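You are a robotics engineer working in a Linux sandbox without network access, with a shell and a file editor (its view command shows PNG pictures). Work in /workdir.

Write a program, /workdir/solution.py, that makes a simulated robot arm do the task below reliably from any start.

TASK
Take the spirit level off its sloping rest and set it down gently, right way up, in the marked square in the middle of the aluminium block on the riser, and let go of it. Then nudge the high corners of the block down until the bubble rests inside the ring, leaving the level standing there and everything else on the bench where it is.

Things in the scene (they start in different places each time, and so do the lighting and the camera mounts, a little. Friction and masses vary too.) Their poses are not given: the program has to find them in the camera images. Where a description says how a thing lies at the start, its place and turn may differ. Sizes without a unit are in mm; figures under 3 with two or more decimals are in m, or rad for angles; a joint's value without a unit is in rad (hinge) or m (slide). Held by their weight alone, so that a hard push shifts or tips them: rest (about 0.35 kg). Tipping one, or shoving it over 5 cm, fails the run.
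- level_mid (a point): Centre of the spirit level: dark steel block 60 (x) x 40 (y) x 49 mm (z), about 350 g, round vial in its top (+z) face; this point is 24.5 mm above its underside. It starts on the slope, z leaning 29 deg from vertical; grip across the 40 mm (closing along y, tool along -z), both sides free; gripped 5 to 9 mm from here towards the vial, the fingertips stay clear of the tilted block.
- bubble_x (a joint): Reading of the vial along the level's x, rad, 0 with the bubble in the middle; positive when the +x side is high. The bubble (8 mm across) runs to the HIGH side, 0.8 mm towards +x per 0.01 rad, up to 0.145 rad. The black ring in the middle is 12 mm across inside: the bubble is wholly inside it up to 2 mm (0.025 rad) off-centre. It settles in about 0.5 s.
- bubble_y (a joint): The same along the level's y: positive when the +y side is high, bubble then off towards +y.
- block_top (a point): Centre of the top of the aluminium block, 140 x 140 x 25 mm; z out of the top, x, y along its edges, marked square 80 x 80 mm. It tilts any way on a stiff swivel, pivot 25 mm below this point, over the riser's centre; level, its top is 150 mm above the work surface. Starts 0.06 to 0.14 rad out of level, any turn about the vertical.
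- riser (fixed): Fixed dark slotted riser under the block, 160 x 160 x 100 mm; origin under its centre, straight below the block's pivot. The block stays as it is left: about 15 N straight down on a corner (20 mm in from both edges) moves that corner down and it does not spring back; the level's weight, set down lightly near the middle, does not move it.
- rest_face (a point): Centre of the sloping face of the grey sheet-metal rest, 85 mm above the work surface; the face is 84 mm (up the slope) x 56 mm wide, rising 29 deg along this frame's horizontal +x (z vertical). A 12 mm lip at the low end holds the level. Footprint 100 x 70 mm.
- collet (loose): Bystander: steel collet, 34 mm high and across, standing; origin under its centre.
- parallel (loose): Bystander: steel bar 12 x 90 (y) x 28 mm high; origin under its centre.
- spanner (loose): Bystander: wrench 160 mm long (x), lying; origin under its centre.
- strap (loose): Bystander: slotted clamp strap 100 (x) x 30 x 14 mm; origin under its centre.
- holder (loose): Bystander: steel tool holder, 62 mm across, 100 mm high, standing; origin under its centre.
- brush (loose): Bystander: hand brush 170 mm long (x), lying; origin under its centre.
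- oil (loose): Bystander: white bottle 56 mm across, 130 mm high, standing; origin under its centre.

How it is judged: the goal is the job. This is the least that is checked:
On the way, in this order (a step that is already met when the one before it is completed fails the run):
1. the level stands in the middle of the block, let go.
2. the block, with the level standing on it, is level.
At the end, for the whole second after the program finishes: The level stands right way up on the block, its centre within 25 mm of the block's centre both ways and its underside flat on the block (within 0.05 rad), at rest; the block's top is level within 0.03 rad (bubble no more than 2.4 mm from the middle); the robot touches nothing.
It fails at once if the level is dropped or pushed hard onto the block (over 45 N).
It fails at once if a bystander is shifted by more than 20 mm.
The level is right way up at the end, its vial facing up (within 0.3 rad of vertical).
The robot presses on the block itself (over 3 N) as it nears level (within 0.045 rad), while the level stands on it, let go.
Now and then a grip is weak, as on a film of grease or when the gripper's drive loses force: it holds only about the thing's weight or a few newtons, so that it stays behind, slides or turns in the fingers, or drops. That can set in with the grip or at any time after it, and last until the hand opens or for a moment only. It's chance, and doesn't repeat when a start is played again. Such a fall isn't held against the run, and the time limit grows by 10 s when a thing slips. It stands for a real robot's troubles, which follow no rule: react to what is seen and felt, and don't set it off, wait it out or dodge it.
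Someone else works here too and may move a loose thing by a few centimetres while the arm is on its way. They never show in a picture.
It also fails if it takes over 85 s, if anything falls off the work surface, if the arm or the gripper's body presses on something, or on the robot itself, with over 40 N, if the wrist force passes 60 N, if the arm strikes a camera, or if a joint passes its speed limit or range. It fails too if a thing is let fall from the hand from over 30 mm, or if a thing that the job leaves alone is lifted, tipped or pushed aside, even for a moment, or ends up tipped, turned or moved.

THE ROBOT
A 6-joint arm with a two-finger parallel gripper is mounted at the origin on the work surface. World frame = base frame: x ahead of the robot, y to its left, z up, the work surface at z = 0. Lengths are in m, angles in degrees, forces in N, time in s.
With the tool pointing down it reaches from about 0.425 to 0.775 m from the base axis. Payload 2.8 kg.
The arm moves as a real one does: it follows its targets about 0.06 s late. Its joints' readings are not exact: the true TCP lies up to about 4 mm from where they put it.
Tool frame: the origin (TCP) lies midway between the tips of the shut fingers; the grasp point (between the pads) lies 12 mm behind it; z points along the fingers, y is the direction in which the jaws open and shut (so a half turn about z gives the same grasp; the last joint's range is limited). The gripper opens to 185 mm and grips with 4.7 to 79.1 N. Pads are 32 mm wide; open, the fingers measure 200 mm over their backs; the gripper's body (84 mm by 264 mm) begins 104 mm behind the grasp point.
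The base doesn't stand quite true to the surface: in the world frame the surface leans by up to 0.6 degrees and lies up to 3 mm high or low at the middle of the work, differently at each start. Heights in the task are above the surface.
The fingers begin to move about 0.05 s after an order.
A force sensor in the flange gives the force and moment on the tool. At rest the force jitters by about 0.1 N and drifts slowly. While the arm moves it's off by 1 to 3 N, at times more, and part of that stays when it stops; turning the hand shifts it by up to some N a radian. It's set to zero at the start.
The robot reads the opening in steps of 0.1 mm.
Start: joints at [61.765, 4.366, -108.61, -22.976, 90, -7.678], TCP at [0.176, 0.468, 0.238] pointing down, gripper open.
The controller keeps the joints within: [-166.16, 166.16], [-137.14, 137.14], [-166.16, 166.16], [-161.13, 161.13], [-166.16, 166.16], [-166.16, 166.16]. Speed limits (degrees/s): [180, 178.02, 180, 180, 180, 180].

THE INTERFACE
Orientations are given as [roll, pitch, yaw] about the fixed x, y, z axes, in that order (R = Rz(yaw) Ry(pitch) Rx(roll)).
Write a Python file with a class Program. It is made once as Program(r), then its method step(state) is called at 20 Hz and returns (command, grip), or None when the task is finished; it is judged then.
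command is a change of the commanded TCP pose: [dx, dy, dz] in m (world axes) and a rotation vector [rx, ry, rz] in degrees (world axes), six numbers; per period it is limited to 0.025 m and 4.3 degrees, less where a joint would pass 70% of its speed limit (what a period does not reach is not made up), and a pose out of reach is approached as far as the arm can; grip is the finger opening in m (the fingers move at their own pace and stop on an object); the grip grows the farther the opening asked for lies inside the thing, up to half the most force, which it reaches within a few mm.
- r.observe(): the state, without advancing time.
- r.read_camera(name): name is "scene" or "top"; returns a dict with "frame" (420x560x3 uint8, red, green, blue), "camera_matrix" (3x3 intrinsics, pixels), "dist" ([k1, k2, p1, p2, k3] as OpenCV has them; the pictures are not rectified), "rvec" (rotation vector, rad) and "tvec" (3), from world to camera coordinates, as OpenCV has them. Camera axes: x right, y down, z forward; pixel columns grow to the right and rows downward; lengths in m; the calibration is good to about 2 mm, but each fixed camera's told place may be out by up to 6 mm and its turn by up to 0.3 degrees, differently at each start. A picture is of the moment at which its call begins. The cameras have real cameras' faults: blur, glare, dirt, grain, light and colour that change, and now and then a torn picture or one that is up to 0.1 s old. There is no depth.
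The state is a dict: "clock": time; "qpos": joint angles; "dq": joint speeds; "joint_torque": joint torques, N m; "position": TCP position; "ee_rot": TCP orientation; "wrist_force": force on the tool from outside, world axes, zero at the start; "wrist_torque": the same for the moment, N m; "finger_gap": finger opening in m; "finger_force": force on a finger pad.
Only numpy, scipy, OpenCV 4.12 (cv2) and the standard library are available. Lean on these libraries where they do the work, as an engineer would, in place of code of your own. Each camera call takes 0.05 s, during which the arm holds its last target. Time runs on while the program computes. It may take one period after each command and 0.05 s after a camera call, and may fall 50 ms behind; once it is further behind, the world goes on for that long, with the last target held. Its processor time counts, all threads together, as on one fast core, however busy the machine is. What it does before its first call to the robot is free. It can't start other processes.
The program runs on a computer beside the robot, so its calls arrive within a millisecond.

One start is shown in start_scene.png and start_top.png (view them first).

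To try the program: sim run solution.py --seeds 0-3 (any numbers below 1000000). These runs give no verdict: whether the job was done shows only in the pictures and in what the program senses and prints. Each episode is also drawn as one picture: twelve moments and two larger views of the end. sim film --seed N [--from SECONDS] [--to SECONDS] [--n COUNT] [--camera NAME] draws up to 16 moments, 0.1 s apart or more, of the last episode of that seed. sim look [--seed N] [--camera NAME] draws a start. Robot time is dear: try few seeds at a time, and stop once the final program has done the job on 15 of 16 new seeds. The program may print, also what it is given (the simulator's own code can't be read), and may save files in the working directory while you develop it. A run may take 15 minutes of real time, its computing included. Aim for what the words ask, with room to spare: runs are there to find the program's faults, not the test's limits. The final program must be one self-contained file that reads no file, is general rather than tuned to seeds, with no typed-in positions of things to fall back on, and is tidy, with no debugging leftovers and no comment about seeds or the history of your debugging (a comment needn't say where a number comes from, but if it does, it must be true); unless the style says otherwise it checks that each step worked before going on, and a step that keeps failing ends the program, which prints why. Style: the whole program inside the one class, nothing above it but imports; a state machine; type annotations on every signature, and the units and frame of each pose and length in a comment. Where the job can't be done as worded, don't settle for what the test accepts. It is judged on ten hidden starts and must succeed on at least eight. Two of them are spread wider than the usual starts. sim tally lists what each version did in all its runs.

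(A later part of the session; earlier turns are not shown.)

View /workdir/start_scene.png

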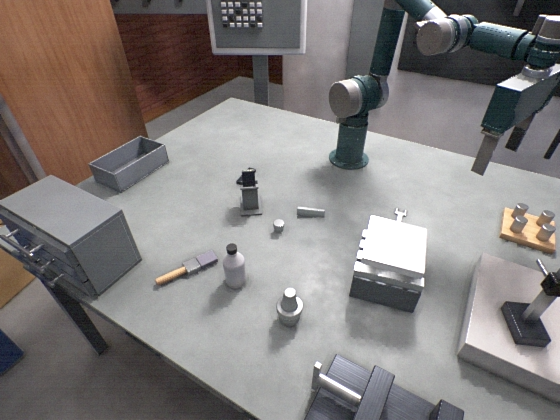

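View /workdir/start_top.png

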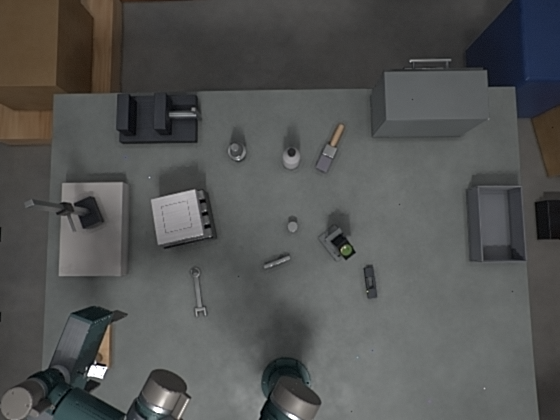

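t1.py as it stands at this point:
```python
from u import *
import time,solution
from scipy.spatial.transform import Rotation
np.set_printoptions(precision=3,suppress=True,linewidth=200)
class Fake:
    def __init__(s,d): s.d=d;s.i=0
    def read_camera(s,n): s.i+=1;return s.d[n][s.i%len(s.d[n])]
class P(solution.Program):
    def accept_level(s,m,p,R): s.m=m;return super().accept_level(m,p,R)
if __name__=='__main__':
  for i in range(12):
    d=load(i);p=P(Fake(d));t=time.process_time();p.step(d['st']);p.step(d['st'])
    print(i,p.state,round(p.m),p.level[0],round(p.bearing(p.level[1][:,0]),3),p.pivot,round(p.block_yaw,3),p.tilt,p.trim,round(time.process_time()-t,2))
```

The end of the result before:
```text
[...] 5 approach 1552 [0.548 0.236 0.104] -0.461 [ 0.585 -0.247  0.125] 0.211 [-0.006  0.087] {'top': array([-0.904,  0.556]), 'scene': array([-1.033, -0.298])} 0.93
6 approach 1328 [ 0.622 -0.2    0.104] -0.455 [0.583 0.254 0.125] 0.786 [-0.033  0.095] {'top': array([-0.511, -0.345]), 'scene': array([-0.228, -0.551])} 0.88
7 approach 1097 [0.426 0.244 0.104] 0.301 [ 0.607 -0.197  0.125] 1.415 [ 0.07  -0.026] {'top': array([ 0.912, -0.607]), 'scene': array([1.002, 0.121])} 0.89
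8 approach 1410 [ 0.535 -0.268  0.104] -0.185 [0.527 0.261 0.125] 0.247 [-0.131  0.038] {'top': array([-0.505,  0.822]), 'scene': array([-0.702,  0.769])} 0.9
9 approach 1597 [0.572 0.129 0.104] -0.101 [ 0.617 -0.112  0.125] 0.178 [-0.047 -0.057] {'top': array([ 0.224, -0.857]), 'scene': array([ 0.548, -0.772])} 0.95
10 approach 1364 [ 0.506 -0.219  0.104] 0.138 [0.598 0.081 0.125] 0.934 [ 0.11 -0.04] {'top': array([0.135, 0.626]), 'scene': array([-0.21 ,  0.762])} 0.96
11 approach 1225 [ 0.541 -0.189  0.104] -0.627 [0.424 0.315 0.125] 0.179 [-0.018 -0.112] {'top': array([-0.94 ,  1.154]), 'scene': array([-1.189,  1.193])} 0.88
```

```bash
cd /workdir; time sim run dev.py --seeds 2-5
```

```text
seed 2: ran (49.04 s, 2.59 s of it while the program computed)
  peaks (forces smoothed over 0.04 s; joint_speed as a share of its limit): {'wrist_N': 37.45, 'joint_speed': 0.6}
  printed:
    key 0.02068
       survey level 1335 [ 0.5354 -0.2371  0.104 ] [  0.  -29.  -40.8] off 
       approach level 1069 [ 0.5344 -0.2363  0.104 ] [  0.  -29.  -40.6] off 
       inspect level 1303 [0.4035 0.2316 0.1743] [-4.1 -2.1 33.4] off [-0.2  0.4 24.5]
         outline [ 0.0705 -0.0399] top [ 0.0592 -0.0494] 0.17 scene [ 0.0747 -0.058 ] 0.34 -> [ 0.0632 -0.0576]
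       inspect level 1340 [0.4071 0.2308 0.1743] [-1.   0.8 32.7] off [-0.1  0.5 24.3]
         outline [-0.0027 -0.0217] top [-0.0141 -0.0348] 0.34 scene [-0.0161 -0.0407] 0.19 -> [-0.014  -0.0376]
       inspect level 1256 [0.4058 0.228  0.1743] [ 2.3 -2.1 32.2] off [-0.3  1.6 24.3]
         outline [0.0093 0.0537] top [0.0105 0.038 ] 0.56 scene [0.0042 0.0331] 0.27 -> [0.0103 0.0364]
       inspect level 1342 [0.4071 0.229  0.1743] [-0.2 -1.5 32.1] off [ 0.8 -0.4 24.3]
         outline [0.024  0.0115] top [ 0.0045 -0.0016] 0.67 scene [ 0.0017 -0.0088] 0.36 -> [ 0.0048 -0.0048]
    36.0 s: done: the bubble reads 0.007 rad
    TOUCH tilt [ 0.0031 -0.0007] res 2e-05
    approach@0.1 grip@6.7 carry@8.5 set_down@11.4 inspect@15.1 nudge@16.2 inspect@21.8 nudge@23.2 inspect@28.0 nudge@29.8 inspect@34.3 done@36.0 end@47.2
seed 3: ran (43.72 s, 2.02 s of it while the program computed)
  peaks (forces smoothed over 0.04 s; joint_speed as a share of its limit): {'wrist_N': 41.26, 'joint_speed': 0.7}
  printed:
    key 0.02011
       survey level 1336 [0.3938 0.2555 0.104 ] [  0. -29.  -3.] off 
       approach level 1317 [0.3939 0.2557 0.104 ] [ -0.  -29.   -2.8] off 
       inspect level 1341 [ 0.5051 -0.2977  0.1743] [  1.3   4.6 -60. ] off [ 2.7 -1.8 24.6]
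         outline [-0.0196  0.0815] top [-0.0566  0.0481] 0.63 scene [-0.0461  0.0764] 0.48 -> [-0.0605  0.0543]
       inspect level 1369 [ 0.5036 -0.2967  0.1743] [  1.8   2.7 -60.4] off [ 2.3 -1.8 24.4]
         outline [0.0038 0.0573] top [-0.0438  0.0292] 0.65 scene [-0.0311  0.0497] 0.48 -> [-0.0451  0.0324]
       inspect level 1319 [ 0.5021 -0.2951  0.1743] [  2.3   0.1 -59.6] off [ 2.2 -1.9 24.3]
         outline [0.0344 0.022 ] top [-0.0073 -0.0037] 0.76 scene [-0.0019  0.0088] 0.48 -> [-0.0089 -0.0012]
    29.7 s: done: the bubble reads 0.009 rad
    TOUCH tilt [0.0047 0.012 ] res 1e-05
    approach@0.1 grip@5.7 carry@7.5 set_down@11.1 inspect@15.3 nudge@16.5 inspect@22.0 nudge@23.5 inspect@27.9 done@29.7 end@41.9
seed 4: ran (50.06 s, 2.61 s of it while the program computed)
  peaks (forces smoothed over 0.04 s; joint_speed as a share of its limit): {'wrist_N': 36.23, 'joint_speed': 0.6}
  printed:
    key 0.00134
       survey level 1334 [ 0.6322 -0.1206  0.104 ] [ -0.  -29.   -3.7] off 
       approach level 1169 [ 0.6319 -0.1227  0.104 ] [  0.  -29.   -3.6] off 
       inspect level 1286 [0.6167 0.094  0.1744] [-4.2 -1.2 27.6] off [ 2.1  0.7 24.5]
         outline [ 0.0541 -0.0542] top [ 0.0859 -0.047 ] 0.28 scene [ 0.1151 -0.0199] 0.0 -> [ 0.0859 -0.047 ]
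       inspect level 1484 [0.622  0.0905 0.1744] [-2.8  2.2 25.3] off [ 2.  -3.7 24.4]
         outline [-0.0118 -0.0608] top [-0.0111  0.0028] 0.22 scene [-0.0593  0.0089] 0.02 -> [-0.0111  0.0028]
       inspect level 1400 [0.6202 0.0907 0.1744] [-2.8  0.9 27.4] off [ 1.5 -2.7 24.3]
         outline [ 0.0064 -0.0518] top [ 0.0178 -0.0008] 0.3 scene [0.0552 0.0403] 0.0 -> [ 0.0178 -0.0008]
       inspect level 1496 [0.6221 0.0901 0.1744] [-2.8  1.7 27.1] off [ 2.3 -4.  24.3]
         outline [-0.0037 -0.0567] top [-0.0018  0.0064] 0.16 scene [-0.0485  0.0191] 0.01 -> [-0.0018  0.0064]
    36.5 s: done: the bubble reads 0.007 rad
    TOUCH tilt [-0.023   0.0112] res 2e-05
    approach@0.1 grip@6.2 carry@8.1 set_down@10.2 inspect@13.9 nudge@15.1 inspect@22.0 nudge@23.9 inspect@28.2 nudge@29.6 inspect@34.9 done@36.5 end@48.3
seed 5: ran (72.0 s, 4.15 s of it while the program computed)
  peaks (forces smoothed over 0.04 s; joint_speed as a share of its limit): {'wrist_N': 40.27, 'joint_speed': 0.49}
  printed:
    key 0.01328
       survey level 1551 [0.5476 0.2355 0.104 ] [  0.  -29.  -26.4] off 
       approach level 1305 [0.5478 0.235  0.104 ] [  0.  -29.  -25.8] off 
       inspect level 1456 [ 0.5794 -0.2565  0.1743] [ 4.9 -0.8 10.7] off [-6.4 -4.3 25. ]
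         outline [-0.0046  0.0871] top [0.0661 0.0869] 1.04 scene [0.0671 0.0919] 0.02 -> None
    16.3 s: the bubble is not to be seen; next: search
       search level 1475 [ 0.5799 -0.2566  0.1737] [  -5.     0.7 -169.1] off 
       inspect level 1482 [ 0.5801 -0.2567  0.1737] [  -4.6    0.7 -169.5] off [-5.9 -5.1 24.4]
         outline [-0.0038  0.0813] top [0.0656 0.0866] 1.05 scene [0.0653 0.0915] 0.02 -> [0.0654 0.0867]
       inspect level 1492 [ 0.5828 -0.2503  0.1737] [   0.2   -4.3 -168.2] off [-6.1 -3.4 23.4]
         outline [-0.0739 -0.0178] top [-0.009  -0.0158] 0.82 scene [-0.0305 -0.0148] 0.15 -> [-0.0123 -0.0134]
       inspect level 1488 [ 0.5824 -0.2523  0.1737] [  -1.5   -2.7 -168. ] off [-5.6 -4.  23.6]
         outline [-0.0511  0.0152] top [0.0023 0.018 ] 1.07 scene [-0.011   0.0259] 0.04 -> [0.0015 0.0188]
       inspect level 1488 [ 0.5838 -0.2513  0.1737] [  -0.4   -5.2 -168.4] off [-6.2 -4.1 23.4]
         outline [-0.0908 -0.0131] top [-0.0364 -0.0074] 0.72 scene [-0.056  -0.0003] 0.13 -> [-0.0403 -0.0043]
       inspect level 1501 [ 0.5823 -0.25    0.1737] [   0.6   -2.9 -168.5] off [-5.4 -3.5 23.5]
         outline [-0.047  -0.0211] top [ 0.0153 -0.0177] 0.73 scene [-0.0119 -0.0175] 0.17 -> [ 0.0105 -0.0141]
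       inspect level 1508 [ 0.5824 -0.2509  0.1737] [  -0.6   -3.6 -167.5] off [-6.  -3.3 23.5]
         outline [-0.0635 -0.003 ] top [-0.0053 -0.002 ] 0.71 scene [-0.0271 -0.0073] 0.09 -> [-0.0073 -0.0007]
    59.4 s: done: the bubble reads 0.007 rad
    TOUCH tilt [-0.0124  0.0145] res 0.0
    approach@0.1 grip@5.7 carry@7.5 set_down@10.2 inspect@14.8 search@16.3 inspect@20.6 nudge@20.6 inspect@29.7 nudge@31.3 inspect@36.1 nudge@37.4 inspect@42.5 nudge@44.1 inspect@49.3 nudge@51.5 inspect@57.1 done@59.4 end@70.1
seed 2 drawn, picture: /workdir/pics/film_18_2.png
seed 3 drawn, picture: /workdir/pics/film_18_3.png
seed 4 drawn, picture: /workdir/pics/film_18_4.png
seed 5 drawn, picture: /workdir/pics/film_18_5.png
4 run

real	1m9.620s
user	0m0.020s
sys	0m0.010s
```

```bash
cd /workdir; cat > rp.py <<'E'
from t1 import *
import glob
def looks(key): return [pickle.load(open(f,'rb')) for f in sorted(glob.glob(f'data/r_{key}_[0-9]*.pkl'))]
def logs(key): return pickle.load(open(f'data/r_{key}_log.pkl','rb'))
def revive(d,cls=P):
    p=cls(Fake(d));p.__dict__.update(d['vars']);return p,p.look(len(d['top']))
def box(p,v,im,c,hh,s,pos,rot,half,col=(255,0,0)):
    C=p.project(v,pos+(p.corners*half)@rot.T);e=(v.eye-pos)@rot
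    for (a,b),ok in zip(p.edges,(p.corners[p.edges].mean(1)*e>half).any(1)):
        f=lambda q:tuple(np.round((q-np.round(c)+hh+.5)*s-.5).astype(int).tolist())
        if ok: cv2.line(im,f(C[a]),f(C[b]),col,1)
E
cat > a2.py <<'E'
from rp import *
np.set_printoptions(precision=1)
for k in('0.02068','0.01328'):
    log,_=logs(k);n=0
    for i,l in enumerate(log):
        if l['tag']=='nudge' and l['finger_force']>0 and l['clock']<50:
            if log[i-1]['finger_force']==0: p0=l['position'];f0=log[i-2]['wrist_force'];c0=l['cmd'];print('--',p0*1e3);n=0
            if n%3==0: print(round(l['clock'],2),(l['position']-p0)*1e3,(l['cmd']-c0)*1e3,l['wrist_force']-f0,round(l['finger_force'],1))
            n+=1
o=[]
for k in('0.02068','0.02011','0.00134','0.01328'):
    d=[d for d in looks(k) if d['vars']['state']=='inspect'][-1];p,V=revive(d);p.refit_tilt(V);p.track_level(V,.02,.3)
    for v in V:
        o.append(crop(v.rgb,p.project(v,p.level[0]+[0,0,.0245]),13,15))
    for v in V:
        c=p.project(v,p.pivot);im=crop(v.rgb,c,40,5).copy();R=p.lean(p.tilt)@p.turn(p.block_yaw)
        box(p,v,im,c,40,5,p.pivot+.0125*R[:,2],R,p.BLOCK_HALF);box(p,v,im,c,40,5,p.pivot-[0,0,.085],p.turn(p.block_yaw),p.RISER_HALF,(0,255,0));o.append(im)
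save('fit',grid(o,4))
E
python3 a2.py
```

View /workdir/pics/fit.png

```text
-- [473.5 217.  154.3]
20.4 [0. 0. 0.] [0. 0. 0.] [0.6 0.1 0.6] 0.3
20.55 [ 0.4  0.1 -0.8] [ 0.1 -0.  -1.8] [-1.7 -0.3  5.1] 2.7
20.7 [ 0.9  0.3 -1.9] [ 0.1 -0.  -3.6] [-5.4  0.1 12. ] 6.1
20.85 [ 1.4  0.4 -3.1] [ 0.5 -0.1 -5.4] [-6.1 -2.3 14.3] 7.2
21.0 [ 2.   0.5 -4.6] [ 0.9 -0.2 -7.2] [-5.1 -3.6 15.7] 7.6
21.15 [ 2.6  0.6 -6.1] [ 1.3 -0.3 -8.4] [-5.2 -5.2 16.7] 8.2
21.3 [ 2.9  0.6 -7. ] [ 1.6 -0.3 -9.1] [-5.1 -4.8 16.6] 8.2
21.45 [ 3.2  0.7 -7.6] [ 1.7 -0.4 -9. ] [-4.8 -5.4 16.8] 8.2
21.6 [ 3.1  0.6 -7.8] [ 1.7 -0.4 -4.4] [-0.3 -5.1 17.6] 8.7
-- [393.9 163.3 151.1]
26.78 [0. 0. 0.] [0. 0. 0.] [ 0.1 -0.   0.2] 0.0
26.93 [ 0.3 -0.2 -1. ] [ 0.   0.  -1.8] [-4.8 -8.  10.2] 5.1
27.08 [ 1.  -0.7 -2. ] [ 0.   0.  -3.6] [-10.4 -11.8  20.6] 10.5
27.23 [ 1.3 -1.2 -3.4] [-0.  -0.1 -5.4] [-14.  -16.4  26.1] 13.4
27.38 [ 1.3 -1.7 -5. ] [-0.1 -0.5 -6.6] [-15.4 -18.4  27.9] 14.5
27.53 [ 1.1 -2.  -6. ] [-0.2 -0.8 -7.3] [-14.1 -20.3  27.3] 14.3
27.68 [ 0.9 -2.2 -6.7] [-0.2 -0.9 -6.5] [-13.3 -19.8  26.7] 14.2
27.83 [ 0.  -2.2 -6.9] [-0.2 -0.9 -2.3] [ -6.7 -12.5  21.8] 11.8
27.98 [-2.2 -0.5 -5.1] [-0.2 -0.9  0. ] [ 0.7  1.2 -0.5] 0.0
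-- [421.8 296.5 151.6]
33.2 [0. 0. 0.] [0. 0. 0.] [ 0.5 -0.4  0.3] 0.2
33.35 [ 0.5  0.3 -0.9] [ 0.   0.  -1.7] [-0.8 -1.   6.1] 2.8
33.5 [ 1.   0.5 -1.8] [ 0.   0.1 -3.2] [-3.6 -2.7 12.1] 5.9
33.65 [ 1.3  0.8 -2.8] [ 0.1  0.3 -4.6] [-5.2 -2.9 15.3] 7.3
33.8 [ 1.3  1.2 -3.8] [ 0.1  0.6 -5.4] [-5.3 -3.3 16.6] 7.9
33.95 [ 1.4  1.4 -4.5] [ 0.2  0.8 -6.2] [-5.3 -4.3 16.1] 7.9
34.1 [ 1.4  1.6 -5. ] [ 0.2  0.8 -3. ] [-4.6 -3.1 15.3] 7.6
34.25 [ 0.3  1.3 -4.1] [0.2 0.8 0.2] [2.2 2.7 8.6] 4.2
-- [ 620.6 -190.3  153.1]
27.94 [0. 0. 0.] [0. 0. 0.] [0.2 0.4 0.8] 0.3
28.09 [ 0.5 -0.1 -0.6] [ 0.   0.  -1.8] [-0.6  3.5  6.1] 2.6
28.24 [ 1.2 -0.1 -1.3] [ 0.   0.  -3.6] [-2.9  4.4 11.8] 5.6
28.39 [ 1.8 -0.1 -1.9] [ 0.   0.  -5.4] [-4.9  6.3 17.1] 8.2
28.54 [ 2.4  0.1 -2.9] [ 0.2  0.2 -7.2] [-4.5  7.4 19.3] 9.0
28.69 [ 2.9  0.5 -4.4] [ 0.4  0.6 -9. ] [-4.5  8.  19.4] 9.2
28.84 [ 3.3  1.1 -6.1] [  0.7   1.1 -10.8] [-3.2  7.  19.4] 9.2
28.99 [ 3.7  1.6 -7.9] [  1.    1.5 -12.5] [-3.7  7.9 19.2] 9.6
29.14 [ 4.   2.1 -9.4] [  1.3   1.9 -13.5] [-4.2  7.7 20. ] 9.9
29.29 [  4.1   2.4 -10.3] [  1.4   2.2 -14.3] [-4.5  8.  20.7] 10.0
29.44 [  4.2   2.5 -10.7] [  1.4   2.2 -11.5] [-4.9  7.5 20. ] 9.7
29.59 [  3.1   3.1 -10.9] [ 1.4  2.2 -6.5] [ 1.2  5.5 17.7] 8.9
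-- [ 547.6 -303.9  144.8]
34.58 [0. 0. 0.] [0. 0. 0.] [-0.6 -0.3  1.4] 0.8
34.73 [ 0.2 -0.3 -0.4] [ 0.   0.  -0.8] [-2.7  0.2  5. ] 2.5
34.88 [ 0.4 -0.6 -0.7] [ 0.   0.  -1.7] [-4.6  0.4  8.9] 4.2
35.03 [ 0.6 -0.9 -1.1] [ 0.   0.  -2.6] [-6.4  1.2 11.7] 5.8
35.18 [ 0.8 -1.1 -1.4] [ 0.   0.  -3.5] [-8.   1.3 14.7] 7.4
35.33 [ 1.  -1.4 -1.7] [ 0.   0.  -4.5] [-10.    1.5  17.9] 9.1
35.48 [ 1.  -1.7 -2.3] [-0.  -0.1 -5.3] [-10.4   1.5  19.5] 9.5
35.63 [ 0.9 -1.9 -3.1] [-0.2 -0.3 -6.1] [-10.5   1.4  19.1] 9.5
35.78 [ 0.8 -2.1 -3.6] [-0.2 -0.3 -3.6] [-10.3   1.8  18.5] 9.0
35.93 [-0.3 -1.4 -4. ] [-0.2 -0.3  0.8] [-5.8 -1.4 16.4] 8.7
-- [ 622.4 -188.7  146.3]
40.63 [0. 0. 0.] [0. 0. 0.] [-0.1  0.3 -0. ] 0.2
40.78 [ 0.4 -0.1 -0.5] [ 0.   0.  -0.8] [-0.7  2.3  4.9] 2.3
40.93 [ 0.6 -0.1 -0.9] [ 0.   0.  -1.5] [-1.5  3.9  8. ] 3.7
41.08 [ 0.9 -0.2 -1.1] [ 0.   0.  -2.3] [-2.1  5.6 10.4] 4.9
41.23 [ 1.2 -0.2 -1.4] [ 0.   0.  -3.1] [-2.4  7.2 13.1] 6.3
41.38 [ 1.5 -0.3 -1.6] [ 0.  0. -4.] [-3.9  8.3 16.1] 7.8
41.53 [ 1.8 -0.3 -1.9] [ 0.   0.  -4.9] [-5.1  9.2 18.9] 9.3
41.68 [ 2.1 -0.3 -2.4] [ 0.   0.  -5.7] [-5.  10.3 19.6] 9.9
41.83 [ 2.3 -0.2 -2.9] [ 0.1  0.1 -6.5] [-5.  10.6 20.8] 10.3
41.98 [ 2.6 -0.2 -3.4] [ 0.2  0.2 -7.2] [-4.6 11.2 21.6] 10.6
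42.13 [ 2.8 -0.2 -3.8] [ 0.2  0.3 -6.1] [-4.2 11.5 21.5] 10.7
42.28 [ 2.4  0.1 -4.1] [ 0.2  0.3 -0.9] [-1.5 10.9 21.7] 11.2
42.43 [ 0.6  0.6 -2.9] [0.2 0.3 1.9] [4.2 1.2 4.5] 3.0
-- [ 528.1 -208.5  147.6]
48.04 [0. 0. 0.] [0. 0. 0.] [-0.2 -0.4  0.5] 0.3
48.19 [-0.1 -0.2 -0.9] [ 0.   0.  -1.5] [-7.2  3.4  9.3] 4.6
48.34 [ 0.1 -0.3 -1.7] [ 0.   0.  -3.1] [-12.8   6.4  18. ] 8.6
48.49 [ 0.  -0.2 -2.9] [-0.1  0.  -4.5] [-18.5   9.   23.1] 11.5
48.64 [-0.4 -0.  -4.3] [-0.4  0.2 -5.4] [-20.3  10.1  24.8] 12.6
48.79 [-0.5  0.  -4.7] [-0.4  0.3 -6.2] [-21.4  11.4  27. ] 13.5
48.94 [-0.6  0.1 -5.4] [-0.5  0.3 -6.3] [-25.   12.6  29.5] 15.1
49.09 [-0.7  0.2 -5.6] [-0.5  0.3 -2.8] [-23.4  12.7  27.6] 14.3
49.24 [-0.8  0.2 -4.3] [-0.5  0.3  0.8] [ 2.3 -2.1  3.3] 1.6
```

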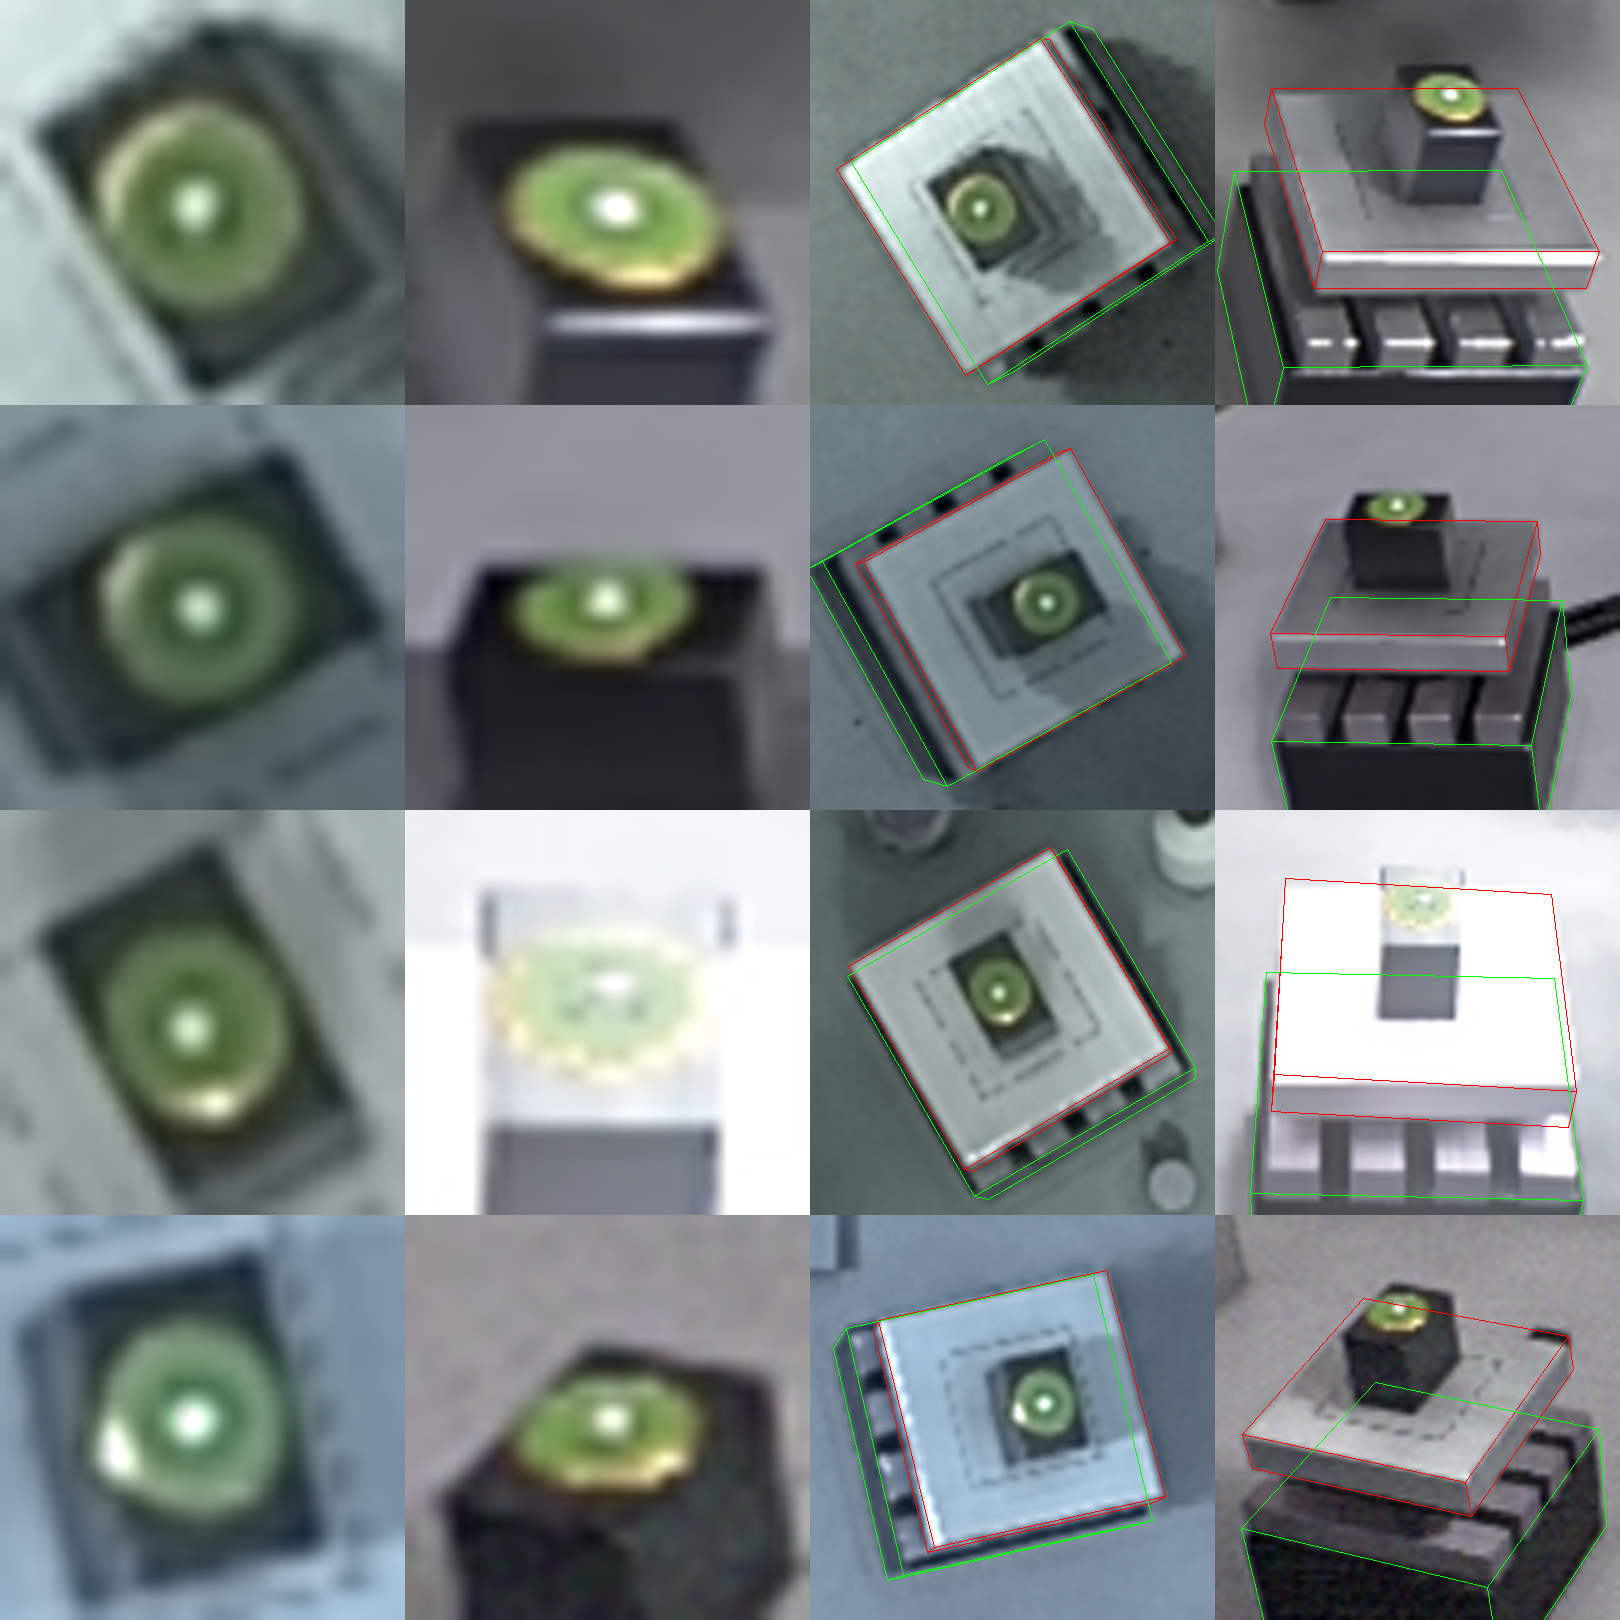

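```bash
cd /workdir; cat > bb.py <<'E'
from rp import *
from scipy.special import ndtr
from scipy.optimize import least_squares
from itertools import product
import os,sys
def cases():
    C=pickle.load(open('data/cases.pk','rb')) if os.path.exists('data/cases.pk') else {}
    for f in sorted(glob.glob('data/r_*_[0-9]*.pkl')):
        k=(f,os.path.getmtime(f))
        if k in C: continue
        d=pickle.load(open(f,'rb'));C[k]=None
        if d['vars']['state'] not in('inspect',): continue
        p,V=revive(d);p.refit_tilt(V)
        if not p.track_level(V,.025,.4): continue
        key=f.split('_')[1];log,tr=logs(key)
        last=not any(l['tag']=='nudge' and l['clock']>d['vars']['sensed']['clock'] for l in log) and d['vars']['sensed']['clock']<log[-1]['clock']
        for v in V: v.gradient=v.dark=v.green=v.shade=None;v.rgb=v.rgb.astype(np.float16)
        C[k]=(key,p.level,V,tr if last else None)
    pickle.dump(C,open('data/cases.pk','wb'));return [c for c in C.values() if c]
def read(level,view,mode,R1=18,R2=15.5,rise=1.5,cw=1):
    pos,rot=level;centre=pos+.0245*rot[:,2];pj=P.project;middle=pj(view,centre)
    scale=(pj(view,centre+.001*rot.T)-middle).T;un=np.linalg.inv(scale[:,:2])
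    px=np.round(middle).astype(int)+np.array(list(product(range(-12,13),repeat=2)));face=(px-middle)@un.T
    ins=(np.linalg.norm(face,axis=1)<25)&(abs(face[:,1])<17);face=face[ins];col=view.rgb[px[ins,1],px[ins,0]].astype(float)
    lum=col.mean(1,keepdims=True);col=lum+cw*(col-lum)
    def disc(at,r,b):
        d=np.linalg.norm(face-at,axis=1)+1e-9;g=np.linalg.norm((face-at)@un,axis=1)/d+1e-9
        return ndtr((r-d)/(b*g))-ndtr((-r-d)/(b*g))
    par=un@scale[:,2]
    def layers(x):
        a,b=(x[-2:] if 'r' in mode else (R1,R2));o=disc(x[:2],a,x[4]);i=disc(x[:2],b,x[4])
        L=[np.ones(len(face)),o,i,disc(x[:2]+par*rise*.7,7,x[4])-disc(x[:2]+par*rise*.7,6,x[4])]
        th=np.arctan2(*(face-x[:2]).T[::-1])
        if 'g' in mode: L.append((o-i)*np.exp(x[6]*(np.cos(th-x[5])-1)))
        if 'h' in mode: L+=[(o-i)*f(k*th) for k in(1,2,3,4) for f in(np.cos,np.sin)]
        return np.column_stack(L+[disc(x[2:4],4,x[4])])
    def mis(x):
        A=layers(x);return (A@np.linalg.lstsq(A,col,rcond=None)[0]-col).ravel()
    r=np.linalg.norm(face,axis=1);br=face[np.argmax(col[:,2]*(r<12.5))];gl=face[np.argmax((col[:,0]-.5*col[:,2])*(r>14)*(r<19))]
    x0=np.r_[0,0,br,.7,np.arctan2(gl[1],gl[0]),5,R1,R2]
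    f=least_squares(mis,x0,loss='soft_l1',f_scale=8,bounds=([-5,-5,-18,-18,.35,-9,2,16,12],[5,5,18,18,2,9,30,21,17.5]),max_nfev=30)
    return rot[:2,:2]@(f.x[2:4]-f.x[:2]-par*rise)/80,f.x,f.fun.std(),rot[:2,:2]@par/80
if __name__=='__main__':
  C=cases();print(len(C))
  for mode,cw in(('',1),('g',1),('gr',1),('h',1),('g',3),('gr',3),('h',3)):
    R=[[read(l,v,mode,cw=cw) for v in V] for _,l,V,_ in C]
    D=np.array([r[0][0]-r[1][0] for r in R]);T=np.array([np.r_[r[0][0]-c[3],r[1][0]-c[3]] for r,c in zip(R,C) if c[3] is not None])
    print(mode,cw,'top-scene med',np.median(D,0)*1e3,'mad',np.median(abs(D-np.median(D,0)),0)*1e3,'res',np.median([[a[2] for a in r] for r in R],0),'x',np.median([[a[1][[4,6,7,8]] for a in r] for r in R],0).ravel());print((T.T*1e3).round())
E
python3 bb.py
```

```text
18
 1 top-scene med [ 7.689 13.146] mad [14.019 15.602] res [18.7   24.178] x [ 0.7  5.  18.  15.5  0.7  5.  18.  15.5]
[[ -3.   1.   6.  16.]
 [ -1.   8.   4.  -2.]
 [-23. -15.  26.  -0.]
 [-42. -34.  41.  -4.]]
g 1 top-scene med [-1.485 -2.98 ] mad [ 8.829 27.057] res [10.343 20.061] x [ 0.7  5.  18.  15.5  0.7  5.  18.  15.5]
[[ -3.   1.   6.  16.]
 [ -1.   8.   4.  -2.]
 [-23.   4.  41.  20.]
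 [-42. -16.  35.  47.]]
gr 1 top-scene med [ 5.314 -6.81 ] mad [17.933 12.277] res [ 6.976 13.542] x [ 0.587 11.79  17.821 13.607  0.443  8.42  19.629 16.1  ]
[[  8.   6.  -7.   4.]
 [  0. -15.  -7.   9.]
 [-26. -19.  -0.   3.]
 [  6. -22.  14.  -6.]]
h 1 top-scene med [-3.043 14.403] mad [18.063 26.875] res [10.469 18.643] x [ 0.7  5.  18.  15.5  0.7  5.  18.  15.5]
[[ -3.   1.   6.  16.]
 [ -1.   8.   4.  -2.]
 [-23.   4.  26.  20.]
 [-42. -16.  41.  47.]]
g 3 top-scene med [-3.297 19.435] mad [14.502 21.756] res [12.921 23.163] x [ 0.7  5.  18.  15.5  0.7  5.  18.  15.5]
[[ -3.   1.   6.   6.]
 [ -1.   8.   4.  11.]
 [-23.   4.  26.  20.]
 [-42. -16.  41.  47.]]
gr 3 top-scene med [ 9.173 -1.628] mad [11.382  4.388] res [ 8.611 17.731] x [ 0.6    8.39  18.011 13.644  0.567  3.528 18.683 15.186]
[[  8.   6.  -7.   4.]
 [  1. -14.  -5.   8.]
 [ -9. -17.  18.   2.]
 [  0. -22.  35.  -6.]]
h 3 top-scene med [-3.043 14.403] mad [18.063 21.631] res [11.182 20.435] x [ 0.7  5.  18.  15.5  0.7  5.  18.  15.5]
[[ -3.   1.  -2.  16.]
 [ -1.   8.  -7.  -2.]
 [-23.   4.  26.  20.]
 [-42. -16.  41.  47.]]
```

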